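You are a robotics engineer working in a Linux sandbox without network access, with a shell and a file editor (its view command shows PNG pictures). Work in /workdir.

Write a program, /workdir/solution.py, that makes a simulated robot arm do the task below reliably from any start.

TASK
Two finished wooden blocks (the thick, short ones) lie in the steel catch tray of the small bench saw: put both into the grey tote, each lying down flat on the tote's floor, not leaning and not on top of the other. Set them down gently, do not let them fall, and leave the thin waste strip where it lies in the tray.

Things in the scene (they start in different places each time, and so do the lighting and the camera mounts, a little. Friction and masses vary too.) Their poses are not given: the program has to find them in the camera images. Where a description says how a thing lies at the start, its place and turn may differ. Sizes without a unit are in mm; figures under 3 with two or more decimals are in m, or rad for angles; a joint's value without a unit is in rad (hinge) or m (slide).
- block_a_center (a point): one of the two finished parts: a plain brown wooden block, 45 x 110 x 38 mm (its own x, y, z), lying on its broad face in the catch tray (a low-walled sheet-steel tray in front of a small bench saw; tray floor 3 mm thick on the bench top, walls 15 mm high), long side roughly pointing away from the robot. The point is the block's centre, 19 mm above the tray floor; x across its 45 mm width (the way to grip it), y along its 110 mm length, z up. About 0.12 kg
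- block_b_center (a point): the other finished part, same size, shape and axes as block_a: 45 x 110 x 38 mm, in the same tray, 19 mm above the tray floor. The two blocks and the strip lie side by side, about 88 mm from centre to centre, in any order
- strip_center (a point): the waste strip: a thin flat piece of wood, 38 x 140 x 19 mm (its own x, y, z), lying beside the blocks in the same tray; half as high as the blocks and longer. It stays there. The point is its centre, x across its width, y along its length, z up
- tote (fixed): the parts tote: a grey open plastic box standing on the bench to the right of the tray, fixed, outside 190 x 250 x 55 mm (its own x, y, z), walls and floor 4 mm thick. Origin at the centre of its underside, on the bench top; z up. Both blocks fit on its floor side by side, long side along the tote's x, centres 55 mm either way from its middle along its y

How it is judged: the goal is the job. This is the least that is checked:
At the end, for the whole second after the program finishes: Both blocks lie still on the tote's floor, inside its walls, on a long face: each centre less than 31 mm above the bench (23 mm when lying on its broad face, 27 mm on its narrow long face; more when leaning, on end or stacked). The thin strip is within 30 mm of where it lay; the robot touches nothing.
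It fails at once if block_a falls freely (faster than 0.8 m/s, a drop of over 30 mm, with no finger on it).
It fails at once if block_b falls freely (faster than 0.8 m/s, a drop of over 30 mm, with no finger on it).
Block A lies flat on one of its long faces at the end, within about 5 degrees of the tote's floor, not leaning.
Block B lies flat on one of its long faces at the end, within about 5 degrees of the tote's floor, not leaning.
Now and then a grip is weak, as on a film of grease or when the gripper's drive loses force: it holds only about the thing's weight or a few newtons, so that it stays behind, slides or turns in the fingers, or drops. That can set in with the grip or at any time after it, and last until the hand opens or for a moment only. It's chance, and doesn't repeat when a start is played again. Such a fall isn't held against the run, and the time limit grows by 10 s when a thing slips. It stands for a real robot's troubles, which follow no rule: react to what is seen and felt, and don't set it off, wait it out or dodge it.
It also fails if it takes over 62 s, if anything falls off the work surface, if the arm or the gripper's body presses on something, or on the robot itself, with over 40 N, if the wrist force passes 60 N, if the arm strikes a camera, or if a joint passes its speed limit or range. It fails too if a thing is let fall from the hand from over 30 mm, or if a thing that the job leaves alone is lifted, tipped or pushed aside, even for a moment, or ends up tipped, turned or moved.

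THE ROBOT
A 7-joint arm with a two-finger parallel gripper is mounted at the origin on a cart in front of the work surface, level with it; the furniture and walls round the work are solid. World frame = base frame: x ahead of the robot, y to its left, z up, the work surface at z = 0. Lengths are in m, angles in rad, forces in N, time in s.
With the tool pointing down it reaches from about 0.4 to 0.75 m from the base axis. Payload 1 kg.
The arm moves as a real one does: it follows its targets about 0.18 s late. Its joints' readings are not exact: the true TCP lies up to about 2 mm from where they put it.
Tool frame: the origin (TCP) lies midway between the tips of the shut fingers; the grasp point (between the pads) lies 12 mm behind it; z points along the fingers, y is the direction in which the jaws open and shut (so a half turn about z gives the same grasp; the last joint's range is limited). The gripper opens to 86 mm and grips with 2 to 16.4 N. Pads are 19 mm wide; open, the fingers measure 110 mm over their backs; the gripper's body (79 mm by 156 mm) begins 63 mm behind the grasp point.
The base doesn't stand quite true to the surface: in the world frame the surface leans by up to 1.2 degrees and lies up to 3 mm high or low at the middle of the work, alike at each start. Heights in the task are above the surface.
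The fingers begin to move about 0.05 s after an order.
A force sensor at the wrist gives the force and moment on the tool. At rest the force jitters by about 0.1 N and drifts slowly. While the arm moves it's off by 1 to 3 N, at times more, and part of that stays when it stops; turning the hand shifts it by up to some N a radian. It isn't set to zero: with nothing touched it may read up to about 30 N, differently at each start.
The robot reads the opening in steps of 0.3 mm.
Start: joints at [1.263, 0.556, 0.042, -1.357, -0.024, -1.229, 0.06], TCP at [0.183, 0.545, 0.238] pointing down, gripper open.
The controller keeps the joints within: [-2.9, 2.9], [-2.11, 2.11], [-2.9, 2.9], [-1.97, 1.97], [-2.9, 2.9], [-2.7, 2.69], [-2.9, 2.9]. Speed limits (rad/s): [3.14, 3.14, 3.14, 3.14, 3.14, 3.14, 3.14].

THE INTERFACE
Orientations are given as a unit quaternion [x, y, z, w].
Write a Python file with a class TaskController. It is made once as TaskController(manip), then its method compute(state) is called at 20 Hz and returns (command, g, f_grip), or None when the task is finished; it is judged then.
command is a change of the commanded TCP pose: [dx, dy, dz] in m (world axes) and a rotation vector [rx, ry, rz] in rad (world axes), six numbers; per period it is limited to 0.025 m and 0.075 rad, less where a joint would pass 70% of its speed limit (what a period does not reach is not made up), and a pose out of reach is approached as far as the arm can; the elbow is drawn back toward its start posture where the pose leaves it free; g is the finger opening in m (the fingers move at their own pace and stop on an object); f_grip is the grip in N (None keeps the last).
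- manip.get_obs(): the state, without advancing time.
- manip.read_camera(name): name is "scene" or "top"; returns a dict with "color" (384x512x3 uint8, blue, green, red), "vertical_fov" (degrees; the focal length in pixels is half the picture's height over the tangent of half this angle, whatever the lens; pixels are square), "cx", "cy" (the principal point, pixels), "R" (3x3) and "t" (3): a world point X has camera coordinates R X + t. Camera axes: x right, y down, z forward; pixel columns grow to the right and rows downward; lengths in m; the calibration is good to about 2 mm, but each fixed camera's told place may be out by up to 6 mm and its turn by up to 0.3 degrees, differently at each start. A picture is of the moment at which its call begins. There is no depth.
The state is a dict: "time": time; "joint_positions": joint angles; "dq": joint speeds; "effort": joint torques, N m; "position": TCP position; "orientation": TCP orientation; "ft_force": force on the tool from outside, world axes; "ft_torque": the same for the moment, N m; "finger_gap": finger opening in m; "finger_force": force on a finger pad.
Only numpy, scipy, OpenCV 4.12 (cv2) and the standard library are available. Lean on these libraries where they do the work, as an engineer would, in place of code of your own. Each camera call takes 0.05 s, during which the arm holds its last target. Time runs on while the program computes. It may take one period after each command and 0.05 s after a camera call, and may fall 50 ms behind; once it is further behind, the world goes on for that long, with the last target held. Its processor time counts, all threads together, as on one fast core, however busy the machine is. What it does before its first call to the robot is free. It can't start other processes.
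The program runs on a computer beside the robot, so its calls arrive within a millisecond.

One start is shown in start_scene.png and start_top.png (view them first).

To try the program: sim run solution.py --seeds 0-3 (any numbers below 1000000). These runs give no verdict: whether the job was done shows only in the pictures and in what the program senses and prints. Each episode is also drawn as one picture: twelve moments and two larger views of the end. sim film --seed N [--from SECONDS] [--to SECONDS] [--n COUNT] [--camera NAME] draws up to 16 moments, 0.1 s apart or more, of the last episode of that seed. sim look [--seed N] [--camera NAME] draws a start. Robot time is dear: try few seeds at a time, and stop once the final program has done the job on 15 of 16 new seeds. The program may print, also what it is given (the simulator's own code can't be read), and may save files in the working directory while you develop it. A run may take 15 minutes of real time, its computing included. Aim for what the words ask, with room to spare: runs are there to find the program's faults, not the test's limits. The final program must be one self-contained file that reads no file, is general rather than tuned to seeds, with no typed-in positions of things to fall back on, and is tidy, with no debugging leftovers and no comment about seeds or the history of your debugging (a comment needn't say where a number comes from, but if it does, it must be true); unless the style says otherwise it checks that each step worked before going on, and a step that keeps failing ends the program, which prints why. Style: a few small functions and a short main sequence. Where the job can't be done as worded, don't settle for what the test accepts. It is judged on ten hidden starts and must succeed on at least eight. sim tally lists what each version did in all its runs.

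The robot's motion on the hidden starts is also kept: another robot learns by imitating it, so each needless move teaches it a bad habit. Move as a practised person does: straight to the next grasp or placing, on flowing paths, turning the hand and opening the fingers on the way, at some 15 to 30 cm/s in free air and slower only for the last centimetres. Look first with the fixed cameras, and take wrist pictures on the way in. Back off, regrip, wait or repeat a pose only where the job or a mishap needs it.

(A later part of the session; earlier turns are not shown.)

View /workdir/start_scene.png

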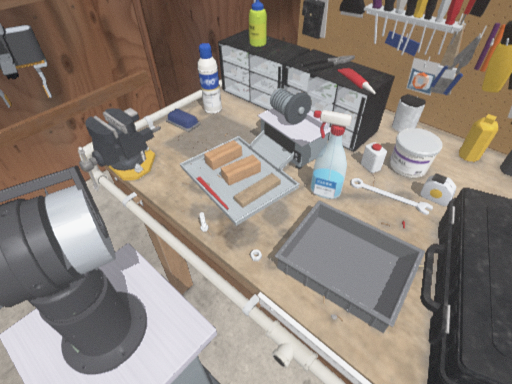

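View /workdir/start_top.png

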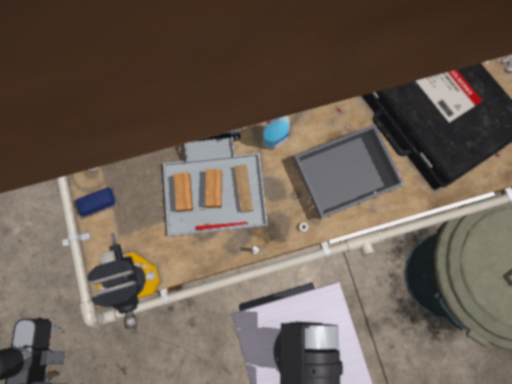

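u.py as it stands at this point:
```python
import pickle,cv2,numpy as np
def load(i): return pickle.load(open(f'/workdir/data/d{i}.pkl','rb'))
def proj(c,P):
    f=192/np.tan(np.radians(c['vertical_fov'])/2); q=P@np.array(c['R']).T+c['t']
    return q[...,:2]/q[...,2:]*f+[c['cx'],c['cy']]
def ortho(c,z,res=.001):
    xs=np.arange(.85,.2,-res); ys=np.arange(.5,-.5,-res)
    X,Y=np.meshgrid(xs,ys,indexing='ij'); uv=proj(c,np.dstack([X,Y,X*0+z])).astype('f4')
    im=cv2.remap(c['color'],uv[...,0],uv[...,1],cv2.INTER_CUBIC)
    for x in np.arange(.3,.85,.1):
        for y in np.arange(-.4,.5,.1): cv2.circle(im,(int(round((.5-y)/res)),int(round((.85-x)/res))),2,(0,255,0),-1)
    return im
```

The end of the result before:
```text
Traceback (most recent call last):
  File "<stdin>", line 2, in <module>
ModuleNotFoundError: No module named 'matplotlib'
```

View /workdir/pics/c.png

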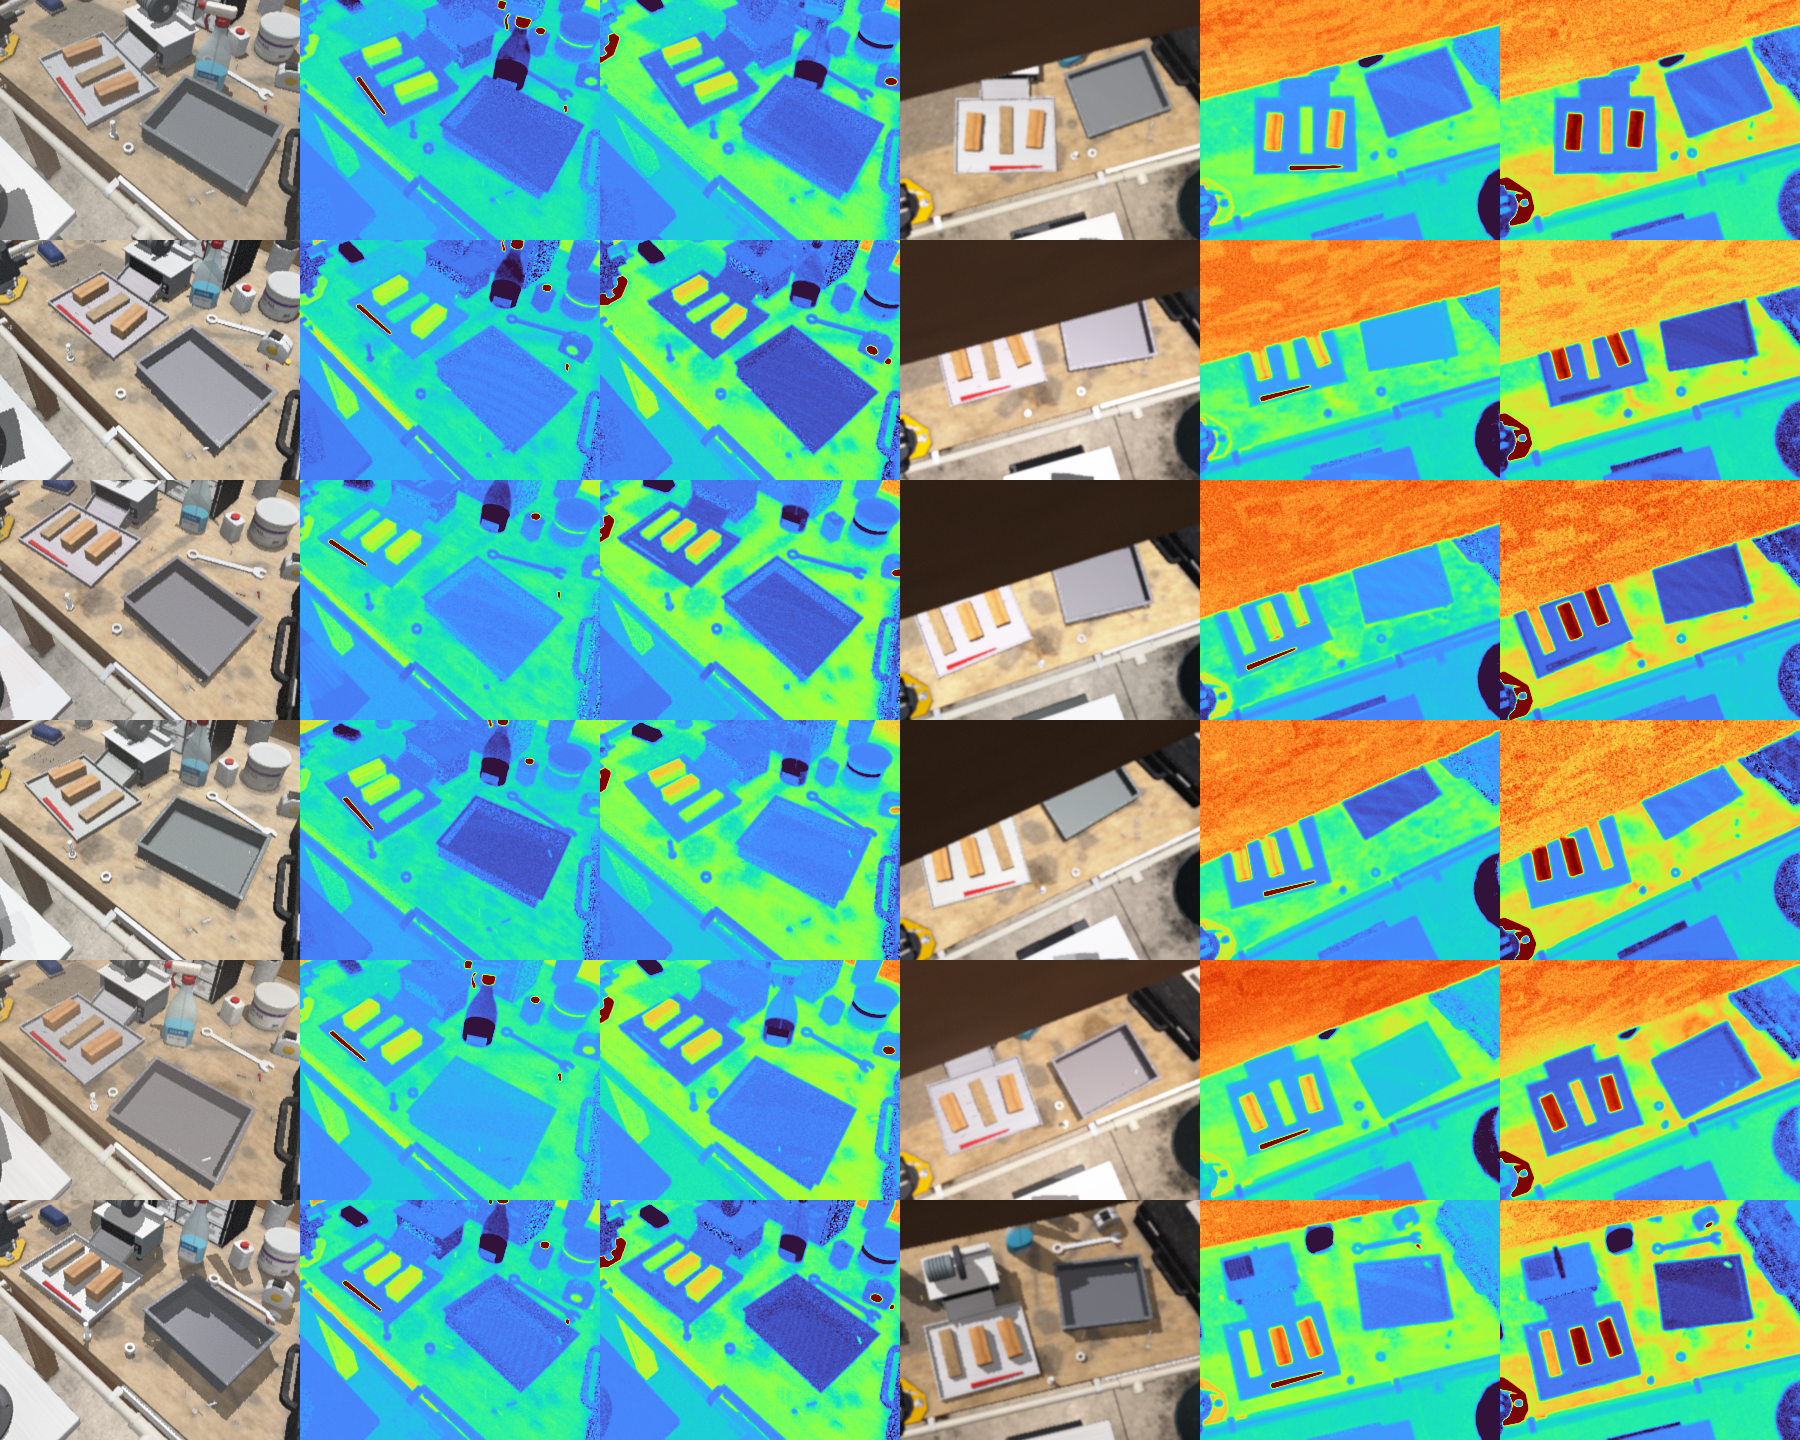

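```bash
cd /workdir; cat > p1_vision.py <<'E'
"""Moves the two finished blocks from the saw's catch tray into the tote.

The blocks and the tote are found by fitting the outlines of boxes of their known
sizes to colour maps of the two fixed cameras. The job is written as generators
that yield one command per control period.
"""
from collections import deque, namedtuple
from itertools import product

import cv2
import numpy as np
from scipy.optimize import minimize
from scipy.spatial.transform import Rotation

UP = np.array([0.0, 0.0, 1.0])
UNIT_BOX = np.array(list(product((-0.5, 0.5), repeat=3)))

# Things. Here a block's own x runs along its length, as the tote's x will.
BLOCK_SIZE = np.array([0.110, 0.045, 0.038])
TOTE_SIZE = np.array([0.190, 0.250, 0.055])
TOTE_WALL = 0.004
TOTE_LIP = 0.004            # the rim stands out from the walls
TRAY_FLOOR = 0.003
REACH = (0.30, 0.78)        # things are looked for this far from the base axis

# Vision
MIN_MATCH = 0.35            # least mean evidence (-1 to 1) inside an accepted outline

Pose = namedtuple("Pose", "centre rot")
Model = namedtuple("Model", "name corners floor")
BLOCK = Model("block", UNIT_BOX * BLOCK_SIZE, TRAY_FLOOR)
TOTE = Model("tote", UNIT_BOX * (TOTE_SIZE + np.outer(UNIT_BOX[:, 2] > 0, [2 * TOTE_LIP] * 2 + [0])), 0.0)


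class JobFailed(Exception):
    """The job cannot go on; the message says why."""


# ---------------------------------------------------------------- vision

class View:
    """One picture, with evidence maps: 1 for a thing's colour, -1 against it, 0 if hidden."""

    def __init__(self, picture, shift=np.zeros(3)):
        image = picture["color"]
        self.R = np.asarray(picture["R"])
        self.t = np.asarray(picture["t"]) - self.R @ shift
        self.focal = image.shape[0] / 2 / np.tan(np.radians(picture["vertical_fov"]) / 2)
        self.principal = np.array([picture["cx"], picture["cy"]])
        self.limit = np.array(image.shape[1::-1]) - 1

        # Colour ratios are blind to shadows; the bare bench serves as their reference.
        blue, green, red = cv2.split(cv2.log(cv2.GaussianBlur(image.astype(np.float32), (3, 3), 0.6) + 4))
        yellow, orange = green - blue, red - (green + blue) / 2
        dark = cv2.morphologyEx(np.uint8(red < np.log(95)), cv2.MORPH_OPEN, np.ones((25, 25), np.uint8))
        self.hidden = cv2.dilate(dark, np.ones((7, 7), np.uint8)) > 0
        spots = tuple(self.pixels(work_area(0.02, 0.0)).T[::-1])
        bench = ~self.hidden[spots] & (yellow[spots] > 0.15)
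        if bench.sum() < 20:
            bench[:], self.hidden[:] = True, True
        orange /= np.median(orange[spots][bench])
        yellow /= np.median(yellow[spots][bench])
        wood = np.minimum(np.minimum(orange - 1.22, 2.6 - orange), yellow - 0.5)
        self.evidence = {"block": np.clip(wood / 0.25, -1, 1) * ~self.hidden,
                         "tote": np.clip((0.45 - np.abs(yellow)) / 0.25, -1, 1) * ~self.hidden}

    def project(self, points):
        seen = points @ self.R.T + self.t
        return np.clip(self.focal * seen[:, :2] / seen[:, 2:] + self.principal, 0, self.limit)

    def pixels(self, points):
        return np.rint(self.project(points)).astype(int)

    def outline(self, corners):
        """The picture window round the corners, and how much of each pixel their hull covers."""
        hull = cv2.convexHull(self.project(corners).astype(np.float32))
        x, y, w, h = cv2.boundingRect(hull)
        fine = np.zeros((3 * h, 3 * w), np.uint8)
        cv2.fillConvexPoly(fine, np.int32((hull - (x, y)) * 48 + 16), 255, cv2.LINE_8, 4)
        return np.s_[y:y + h, x:x + w], cv2.resize(fine, (w, h), interpolation=cv2.INTER_AREA)

    def match(self, model, pose, scale=1.0):
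        """The evidence summed inside the model's outline, and the outline's area."""
        window, cover = self.outline(pose.rot.apply(scale * model.corners) + pose.centre)
        return np.vdot(self.evidence[model.name][window], cover) / 255, max(cv2.sumElems(cover)[0] / 255, 1.0)

    def explain(self, model, pose):
        """Uses up the evidence for a thing that has been found."""
        window, cover = self.outline(pose.rot.apply(model.corners) + pose.centre)
        self.evidence[model.name][window][cover > 0] = -0.2


def work_area(step, height):
    """A grid of points in front of the robot and within its reach."""
    x, y = np.mgrid[REACH[0]:REACH[1]:step, -REACH[1]:REACH[1]:step].reshape(2, -1)
    return np.column_stack([x, y, np.full_like(x, height)])[np.hypot(x, y) < REACH[1]]


def resting_pose(model, x, y, yaw, pitch=0.0, roll=0.0, lift=0.0):
    """The pose whose lowest corner is `lift` above the model's floor."""
    rot = Rotation.from_euler("ZYX", [yaw, pitch, roll])
    return Pose(np.array([x, y, model.floor + lift - rot.apply(model.corners)[:, 2].min()]), rot)


def quality(views, model, pose):
    """The mean evidence inside the model's outlines."""
    total, area = np.sum([view.match(model, pose) for view in views], axis=0)
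    return total / area


def refine(views, model, guess):
    """Fits the leading arguments of resting_pose to the views; returns them and their score."""
    steps = np.array([0.01, 0.01, 0.15, 0.2, 0.3, 0.01])[:len(guess)]

    def cost(offset):
        pose = resting_pose(model, *(guess + steps * offset))
        return -sum(view.match(model, pose)[0] for view in views)

    simplex = np.vstack([np.zeros(len(guess)), np.eye(len(guess))])
    fit = minimize(cost, simplex[0], method="Nelder-Mead",
                   options={"initial_simplex": simplex, "xatol": 0.05, "fatol": 1.0})
    return guess + steps * fit.x, -fit.fun


def candidates(view, model, count):
    """Flat poses (x, y, yaw) at the blobs of the model's colour and size, best first."""
    size = np.ptp(model.corners, axis=0)
    points = work_area(0.01, model.floor + size[2] / 2)
    width = int(view.focal * size[:2].min() / np.linalg.norm(view.R @ points.mean(axis=0) + view.t))
    evidence = view.evidence[model.name]
    blobs = cv2.blur(evidence, (width, width)) - 0.7 * cv2.blur(evidence, (2 * width, 2 * width))
    strength = blobs[tuple(view.pixels(points).T[::-1])]
    found = []
    for _ in range(count):
        peak = points[np.argmax(strength), :2]
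        strength[np.linalg.norm(points[:, :2] - peak, axis=1) < size[:2].min() / 2] = -np.inf
        found += [np.array([*peak, yaw]) for yaw in np.arange(-3, 3) * np.pi / 6]
    return sorted(found, key=lambda guess: -contrast(view, model, resting_pose(model, *guess)))


def contrast(view, model, pose):
    """How much more evidence there is inside the outline than in a band round it."""
    inner, inner_area = view.match(model, pose)
    outer, outer_area = view.match(model, pose, 1.25)
    return inner / inner_area - 0.5 * (outer - inner) / max(outer_area - inner_area, 1.0)


def find_flat(view, model):
    """The best flat-lying instance of the model in the view, as (x, y, yaw)."""
    fits = [refine([view], model, guess)[0] for guess in candidates(view, model, 4)[:2]]
    return max(fits, key=lambda fit: contrast(view, model, resting_pose(model, *fit)))
E
cat > tv.py <<'E'
import time,sys
from u import load
exec(open('p1_vision.py').read())
cv2.setNumThreads(1)
np.set_printoptions(precision=3,suppress=True)
def draw(im,v,m,p,sl,k):
    uv=(v.project(p.rot.apply(m.corners)+p.centre)-[sl[1].start,sl[0].start]+.5)*k-.5
    for i in range(8):
        for b in (1,2,4):
            if not i&b: cv2.line(im,tuple(np.int32(uv[i]*16)),tuple(np.int32(uv[i|b]*16)),(0,255,0),1,cv2.LINE_AA,4)
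tiles=[]
for i in range(12):
    d=load(i); t0=time.process_time()
    S,T=View(d['scene']),View(d['top']); t1=time.process_time()
    ev=[v.evidence[k].copy() for v in (S,T) for k in ('block','tote')]
    tote=find_flat(S,TOTE); t2=time.process_time()
    tt=refine([T],TOTE,tote)[0]
    print(i,'tote',tote,(tt-tote)*1e3,'%.2f %.2f'%(quality([S],TOTE,resting_pose(TOTE,*tote)),quality([T],TOTE,resting_pose(TOTE,*tt))))
    fs=[(TOTE,tote,tt)]
    for k in range(2):
        b=find_flat(S,BLOCK); bt=refine([T],BLOCK,b)[0];p=resting_pose(BLOCK,*b)
        print('   ',b,(bt-b)*1e3,'%.2f %.2f'%(quality([S],BLOCK,p),quality([T],BLOCK,resting_pose(BLOCK,*bt)))); S.explain(BLOCK,p); fs.append((BLOCK,b,bt))
    print('    t',np.diff([t0,t1,t2,time.process_time()]), 'third %.2f'%quality([S],BLOCK,resting_pose(BLOCK,*find_flat(S,BLOCK))))
    r=[]
    for j,(n,v,sl) in enumerate((('scene',S,np.s_[120:360,130:430]),('top',T,np.s_[60:300,130:430]))):
        im=cv2.resize(d[n]['color'][sl],None,fx=2,fy=2,interpolation=cv2.INTER_CUBIC)
        for f in fs: draw(im,v,f[0],resting_pose(f[0],*f[1+j]),sl,2)
        r+=[im,cv2.cvtColor(np.uint8(np.vstack([ev[2*j][sl],ev[2*j+1][sl]])*127+127),cv2.COLOR_GRAY2BGR)]
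    tiles.append(np.hstack(r))
for k in range(3): cv2.imwrite(f'pics/v{k}.png',np.vstack(tiles[4*k:4*k+4]))
E
OMP_NUM_THREADS=1 python3 tv.py
```

View /workdir/pics/v1.png

```text
0 tote [ 0.476 -0.265  0.073] [ 1.723  0.246 -4.671] 0.99 0.98
    [ 0.437 -0.002 -0.36 ] [ 2.03  -3.096 -6.864] 0.44 0.69
    [ 0.474  0.173 -0.324] [ 2.091 -2.974 77.066] 0.43 0.71
    t [0.822 0.16  0.194] third 0.08
1 tote [ 0.473 -0.217 -0.024] [-7.042  8.648  0.389] 0.98 0.80
    [0.513 0.049 0.173] [  -3.725   10.931 -129.413] 0.71 0.63
    [0.504 0.139 0.215] [ -3.039  11.094 -98.019] 0.69 0.69
    t [1.282 0.082 0.131] third 0.99
2 tote [ 0.461 -0.27  -0.134] [ 8.267 -5.501  6.462] 0.98 0.97
    [ 0.477  0.111 -0.362] [  9.473  -2.715 -26.511] 0.72 0.68
    [ 0.458  0.027 -0.24 ] [  3.65   -4.962 -65.789] 0.72 0.77
    t [0.403 0.119 0.136] third 0.06
3 tote [ 0.472 -0.242 -0.098] [-0.685 -6.885 -0.74 ] 0.78 0.69
    [0.498 0.191 0.046] [ 7.077 -1.922 23.604] 0.70 0.51
    [0.494 0.021 0.191] [   5.719   -4.599 -147.135] 0.70 0.51
    t [0.123 0.134 0.178] third 0.67
4 tote [ 0.462 -0.228 -0.091] [-6.701  1.238 -6.747] 0.98 0.79
    [0.484 0.082 0.111] [  1.278  -0.553 -88.336] 0.49 0.59
    [0.47  0.167 0.195] [  0.241  -0.364 -87.757] 0.48 0.66
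    t [0.191 0.142 0.182] third 0.11
5 tote [ 0.427 -0.255 -0.128] [-5.744  0.505 -9.672] 0.98 0.96
    [0.499 0.066 0.095] [   0.455    0.39  -137.127] 0.67 0.60
    [0.481 0.244 0.217] [ -1.084  -1.49  -29.053] 0.67 0.61
    t [0.257 0.137 0.156] third 0.05
6 tote [ 0.409 -0.268 -0.044] [-3.824 -4.023 -9.414] 0.65 0.93
    [0.469 0.246 0.334] [ -0.911  -4.731 -54.422] 0.67 0.59
    [0.487 0.071 0.295] [  -0.503   -3.315 -119.015] 0.50 0.57
    t [0.161 0.13  0.196] third 0.00
7 tote [ 0.506 -0.24   0.099] [ 5.901 -0.508  0.55 ] 0.97 0.52
    [ 0.492  0.218 -0.315] [  9.522   8.255 159.097] 0.59 0.52
    [ 0.47   0.143 -0.013] [   5.456   -1.868 -106.6  ] 0.59 0.70
    t [0.161 0.136 0.165] third 0.04
8 tote [ 0.498 -0.277 -0.034] [-7.758 -2.252 -1.381] 0.97 0.95
    [ 0.446  0.204 -0.111] [ -6.705  -2.233 -14.472] 0.44 0.58
    [ 0.434  0.114 -0.024] [ -4.279  -1.503 -90.576] 0.36 0.60
    t [0.159 0.117 0.192] third 0.35
9 tote [ 0.481 -0.194 -3.012] [ 7.188 -0.864 -3.451] 0.98 0.99
    [0.493 0.236 0.182] [ 9.367 -3.294 -9.825] 0.71 0.59
    [0.496 0.15  0.061] [  8.244  -3.928 -71.869] 0.66 0.61
    t [0.138 0.137 0.201] third 0.00
10 tote [ 0.401 -0.244  0.107] [-5.362 -0.133  1.069] 0.99 0.99
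    [0.442 0.041 0.014] [  -5.389   -0.877 -126.772] 0.58 0.59
    [0.45  0.218 0.167] [ -3.082  -2.999 -72.557] 0.57 0.60
    t [0.092 0.149 0.214] third 1.00
11 tote [ 0.502 -0.229 -0.104] [-2.469 -0.721 -1.608] 0.68 0.81
    [0.431 0.06  0.137] [ -0.72    2.723 -50.034] 0.72 0.70
    [0.426 0.146 0.16 ] [  0.337   3.351 -94.571] 0.67 0.69
    t [0.083 0.094 0.216] third 1.00
```

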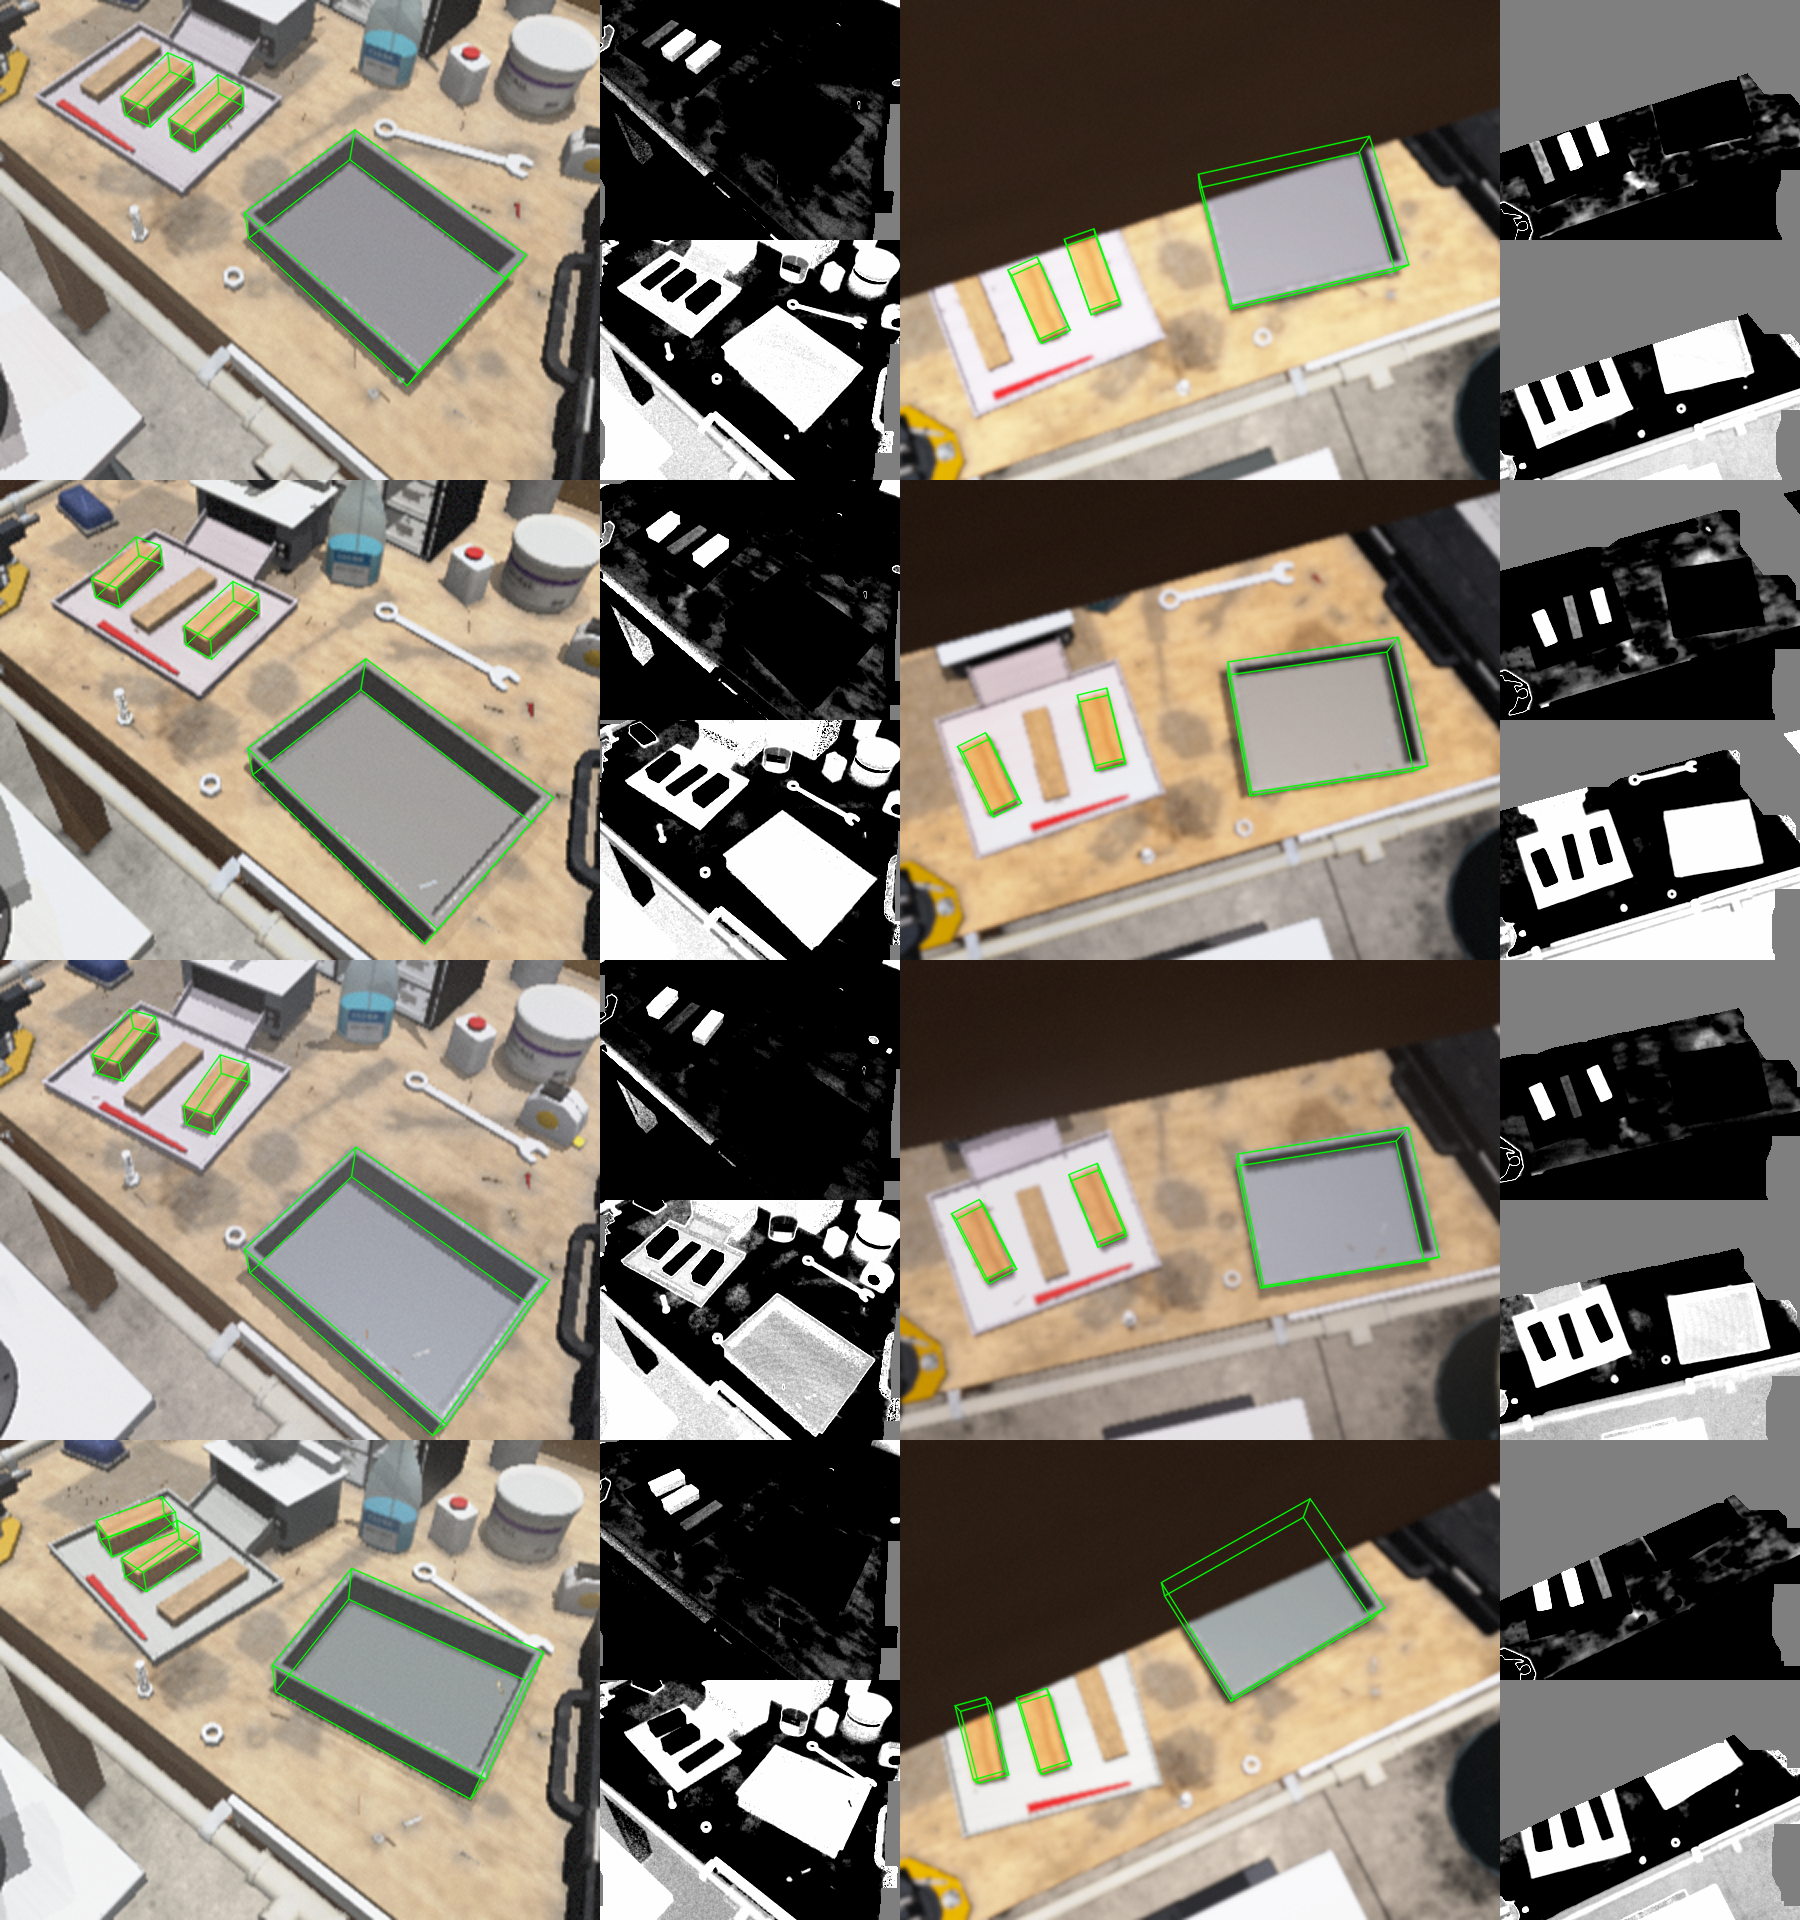

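```bash
cd /workdir; python3 - <<'E'
s=open('p1_vision.py').read()
a=s.index("        # Colour ratios are blind"); b=s.index("    def project(")
s=s[:a]+'''        self.evidence = colour_evidence(image, self.pixels(work_area(0.02, 0.0)))

'''+s[b:]
s=s.replace('''class View:
    """One picture, with evidence maps: 1 for a thing's colour, -1 against it, 0 if hidden."""
''','''def colour_evidence(image, bench_pixels):
    """A map for each model: 1 where a pixel has its colour, -1 where not, 0 where the view is barred.

    Colour ratios are used, as they are blind to shadows, and are scaled to be 1 on the bare bench.
    """
    blue, green, red = cv2.split(cv2.log(cv2.GaussianBlur(np.float32(image), (3, 3), 0.6) + 4))
    yellow, orange = green - blue, red - (green + blue) / 2
    dark = (red < np.log(60)) | (red < np.log(115)) & (orange > 0.3)
    dark = cv2.morphologyEx(np.uint8(dark), cv2.MORPH_OPEN, np.ones((31, 31), np.uint8))
    visible = cv2.dilate(dark, np.ones((7, 7), np.uint8)) == 0
    spots = tuple(bench_pixels.T[::-1])
    bench = visible[spots] & (yellow[spots] > 0.15)
    if not bench.any():
        return {"block": np.zeros_like(red), "tote": np.zeros_like(red)}
    orange /= np.median(orange[spots][bench])
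    yellow /= np.median(yellow[spots][bench])

    # Blocks are more orange than bench and strip, and neither red nor yellow.
    # At a blurred edge the threshold drops to half way between its two sides.
    orange *= visible & (orange < 2.2 * yellow + 0.5) & (yellow < 1.6 * orange + 0.5)
    near = np.ones((5, 5), np.uint8)
    high, low = cv2.dilate(orange, near), cv2.erode(orange, near)
    threshold = np.where(high > 1.35, np.minimum((high + low) / 2, 1.2), 1.2)
    return {"block": np.clip((orange - threshold) / 0.25, -1, 1) * visible,
            "tote": np.clip((0.5 - yellow) / 0.25, -1, 1) * visible}


class View:
    """One camera picture, its calibration moved by `shift`."""
''')
s=s.replace("np.mgrid[REACH[0]:REACH[1]:step, -REACH[1]:REACH[1]:step]","np.mgrid[REACH[0]:REACH[1]:step, -SPAN:SPAN:step]")
s=s.replace("REACH = (0.30, 0.78)        # things are looked for this far from the base axis","REACH = (0.30, 0.76)        # things are looked for this far ahead of the base\nSPAN = 0.42                 # and this far to either side")
open('p1_vision.py','w').write(s)
t=open('tv.py').read()
t=t.replace("quality([S],BLOCK,resting_pose(BLOCK,*find_flat(S,BLOCK)))","contrast(S,BLOCK,resting_pose(BLOCK,*find_flat(S,BLOCK)))").replace("quality([S],","contrast(S,").replace("quality([T],","contrast(T,")
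open('tv.py','w').write(t)
E
OMP_NUM_THREADS=1 python3 tv.py
```

View /workdir/pics/v0.png

```text
0 tote [ 0.472 -0.265 -1.861] [ 21.631  -3.096 -12.636] 0.82 0.72
    [ 0.436 -0.001 -0.355] [ 2.474 -3.301 -9.237] 1.05 1.30
    [ 0.474  0.171 -0.391] [ 2.152 -0.612 84.549] 1.05 1.27
    t [0.158 0.143 0.192] third 0.44
1 tote [ 0.473 -0.217 -0.025] [-7.435  8.823  3.924] 1.45 1.12
    [0.511 0.05  0.142] [ -2.335  10.618 -70.441] 1.30 0.99
    [0.504 0.139 0.153] [ -2.708  11.097 -57.761] 1.29 1.07
    t [0.229 0.132 0.17 ] third 0.34
2 tote [ 0.461 -0.27  -0.132] [ 8.469 -5.97   4.886] 1.33 1.33
    [ 0.476  0.112 -0.372] [  9.085  -1.763 -38.112] 1.26 1.28
    [ 0.457  0.026 -0.264] [  5.318  -2.575 -24.733] 1.30 1.34
    t [0.023 0.101 0.172] third 0.48
3 tote [ 0.471 -0.242 -0.095] [-0.788 -7.     0.308] 1.39 1.02
    [0.498 0.19  0.036] [  6.057  -0.974 -11.415] 1.31 0.86
    [0.494 0.02  0.146] [  4.591  -3.846 -62.014] 1.29 0.89
    t [0.031 0.139 0.176] third 0.49
4 tote [ 0.462 -0.228 -0.089] [ -6.63    1.589 -12.837] 1.43 1.11
    [0.484 0.082 0.096] [  1.661  -0.699 -71.212] 1.16 1.01
    [0.467 0.167 0.171] [  3.949  -1.073 -96.524] 1.12 1.11
    t [0.025 0.127 0.17 ] third 0.42
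5 tote [ 0.427 -0.255 -0.13 ] [-5.212  1.037 -7.078] 1.44 1.43
    [0.479 0.242 0.175] [  0.47    0.885 -16.915] 1.26 1.23
    [0.497 0.066 0.038] [ -0.239   0.711 -44.165] 1.26 1.26
    t [0.037 0.119 0.18 ] third 0.28
6 tote [ 0.409 -0.268 -0.045] [-3.366 -5.367 -8.111] 1.39 1.38
    [0.468 0.246 0.284] [ -1.02   -5.053 -33.1  ] 1.29 1.23
    [0.486 0.072 0.282] [ -3.392  -6.381 -79.365] 1.17 1.24
    t [0.019 0.145 0.165] third 0.48
7 tote [ 0.506 -0.24   0.1  ] [ 5.426 -0.218  6.049] 1.36 0.78
    [ 0.49   0.22  -0.195] [11.205  7.328 -3.921] 1.05 0.85
    [ 0.465  0.141 -0.182] [10.62   0.398 31.905] 1.15 1.12
    t [0.379 0.106 0.184] third 0.40
8 tote [ 0.498 -0.277 -0.034] [-7.57  -2.358 -1.844] 1.30 1.35
    [ 0.442  0.204 -0.087] [ -2.41   -1.005 -99.731] 1.06 1.23
    [ 0.436  0.113 -0.104] [ -6.626   0.455 -36.63 ] 0.97 1.26
    t [0.026 0.111 0.125] third 0.42
9 tote [ 0.481 -0.194  0.13 ] [ 7.143 -0.427 -5.639] 1.38 1.43
    [0.492 0.235 0.137] [10.902 -3.17  20.736] 1.29 1.19
    [ 0.497  0.149 -0.029] [  8.998  -2.455 -21.597] 1.25 1.21
    t [0.031 0.141 0.151] third 0.50
10 tote [ 0.401 -0.244  0.108] [-5.158 -0.13  -2.37 ] 1.43 1.41
    [0.449 0.217 0.09 ] [ -1.986  -1.372 -16.947] 1.28 1.29
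    [ 0.439  0.041 -0.075] [ -2.567  -1.213 -16.87 ] 1.28 1.31
    t [0.242 0.146 0.19 ] third 0.30
11 tote [ 0.501 -0.229 -0.106] [-1.723 -0.781  5.435] 1.29 1.43
    [0.43  0.061 0.134] [ -0.398   2.324 -27.426] 1.32 1.31
    [0.425 0.146 0.101] [  0.456   3.175 -36.857] 1.27 1.28
    t [0.028 0.105 0.121] third 0.51
```

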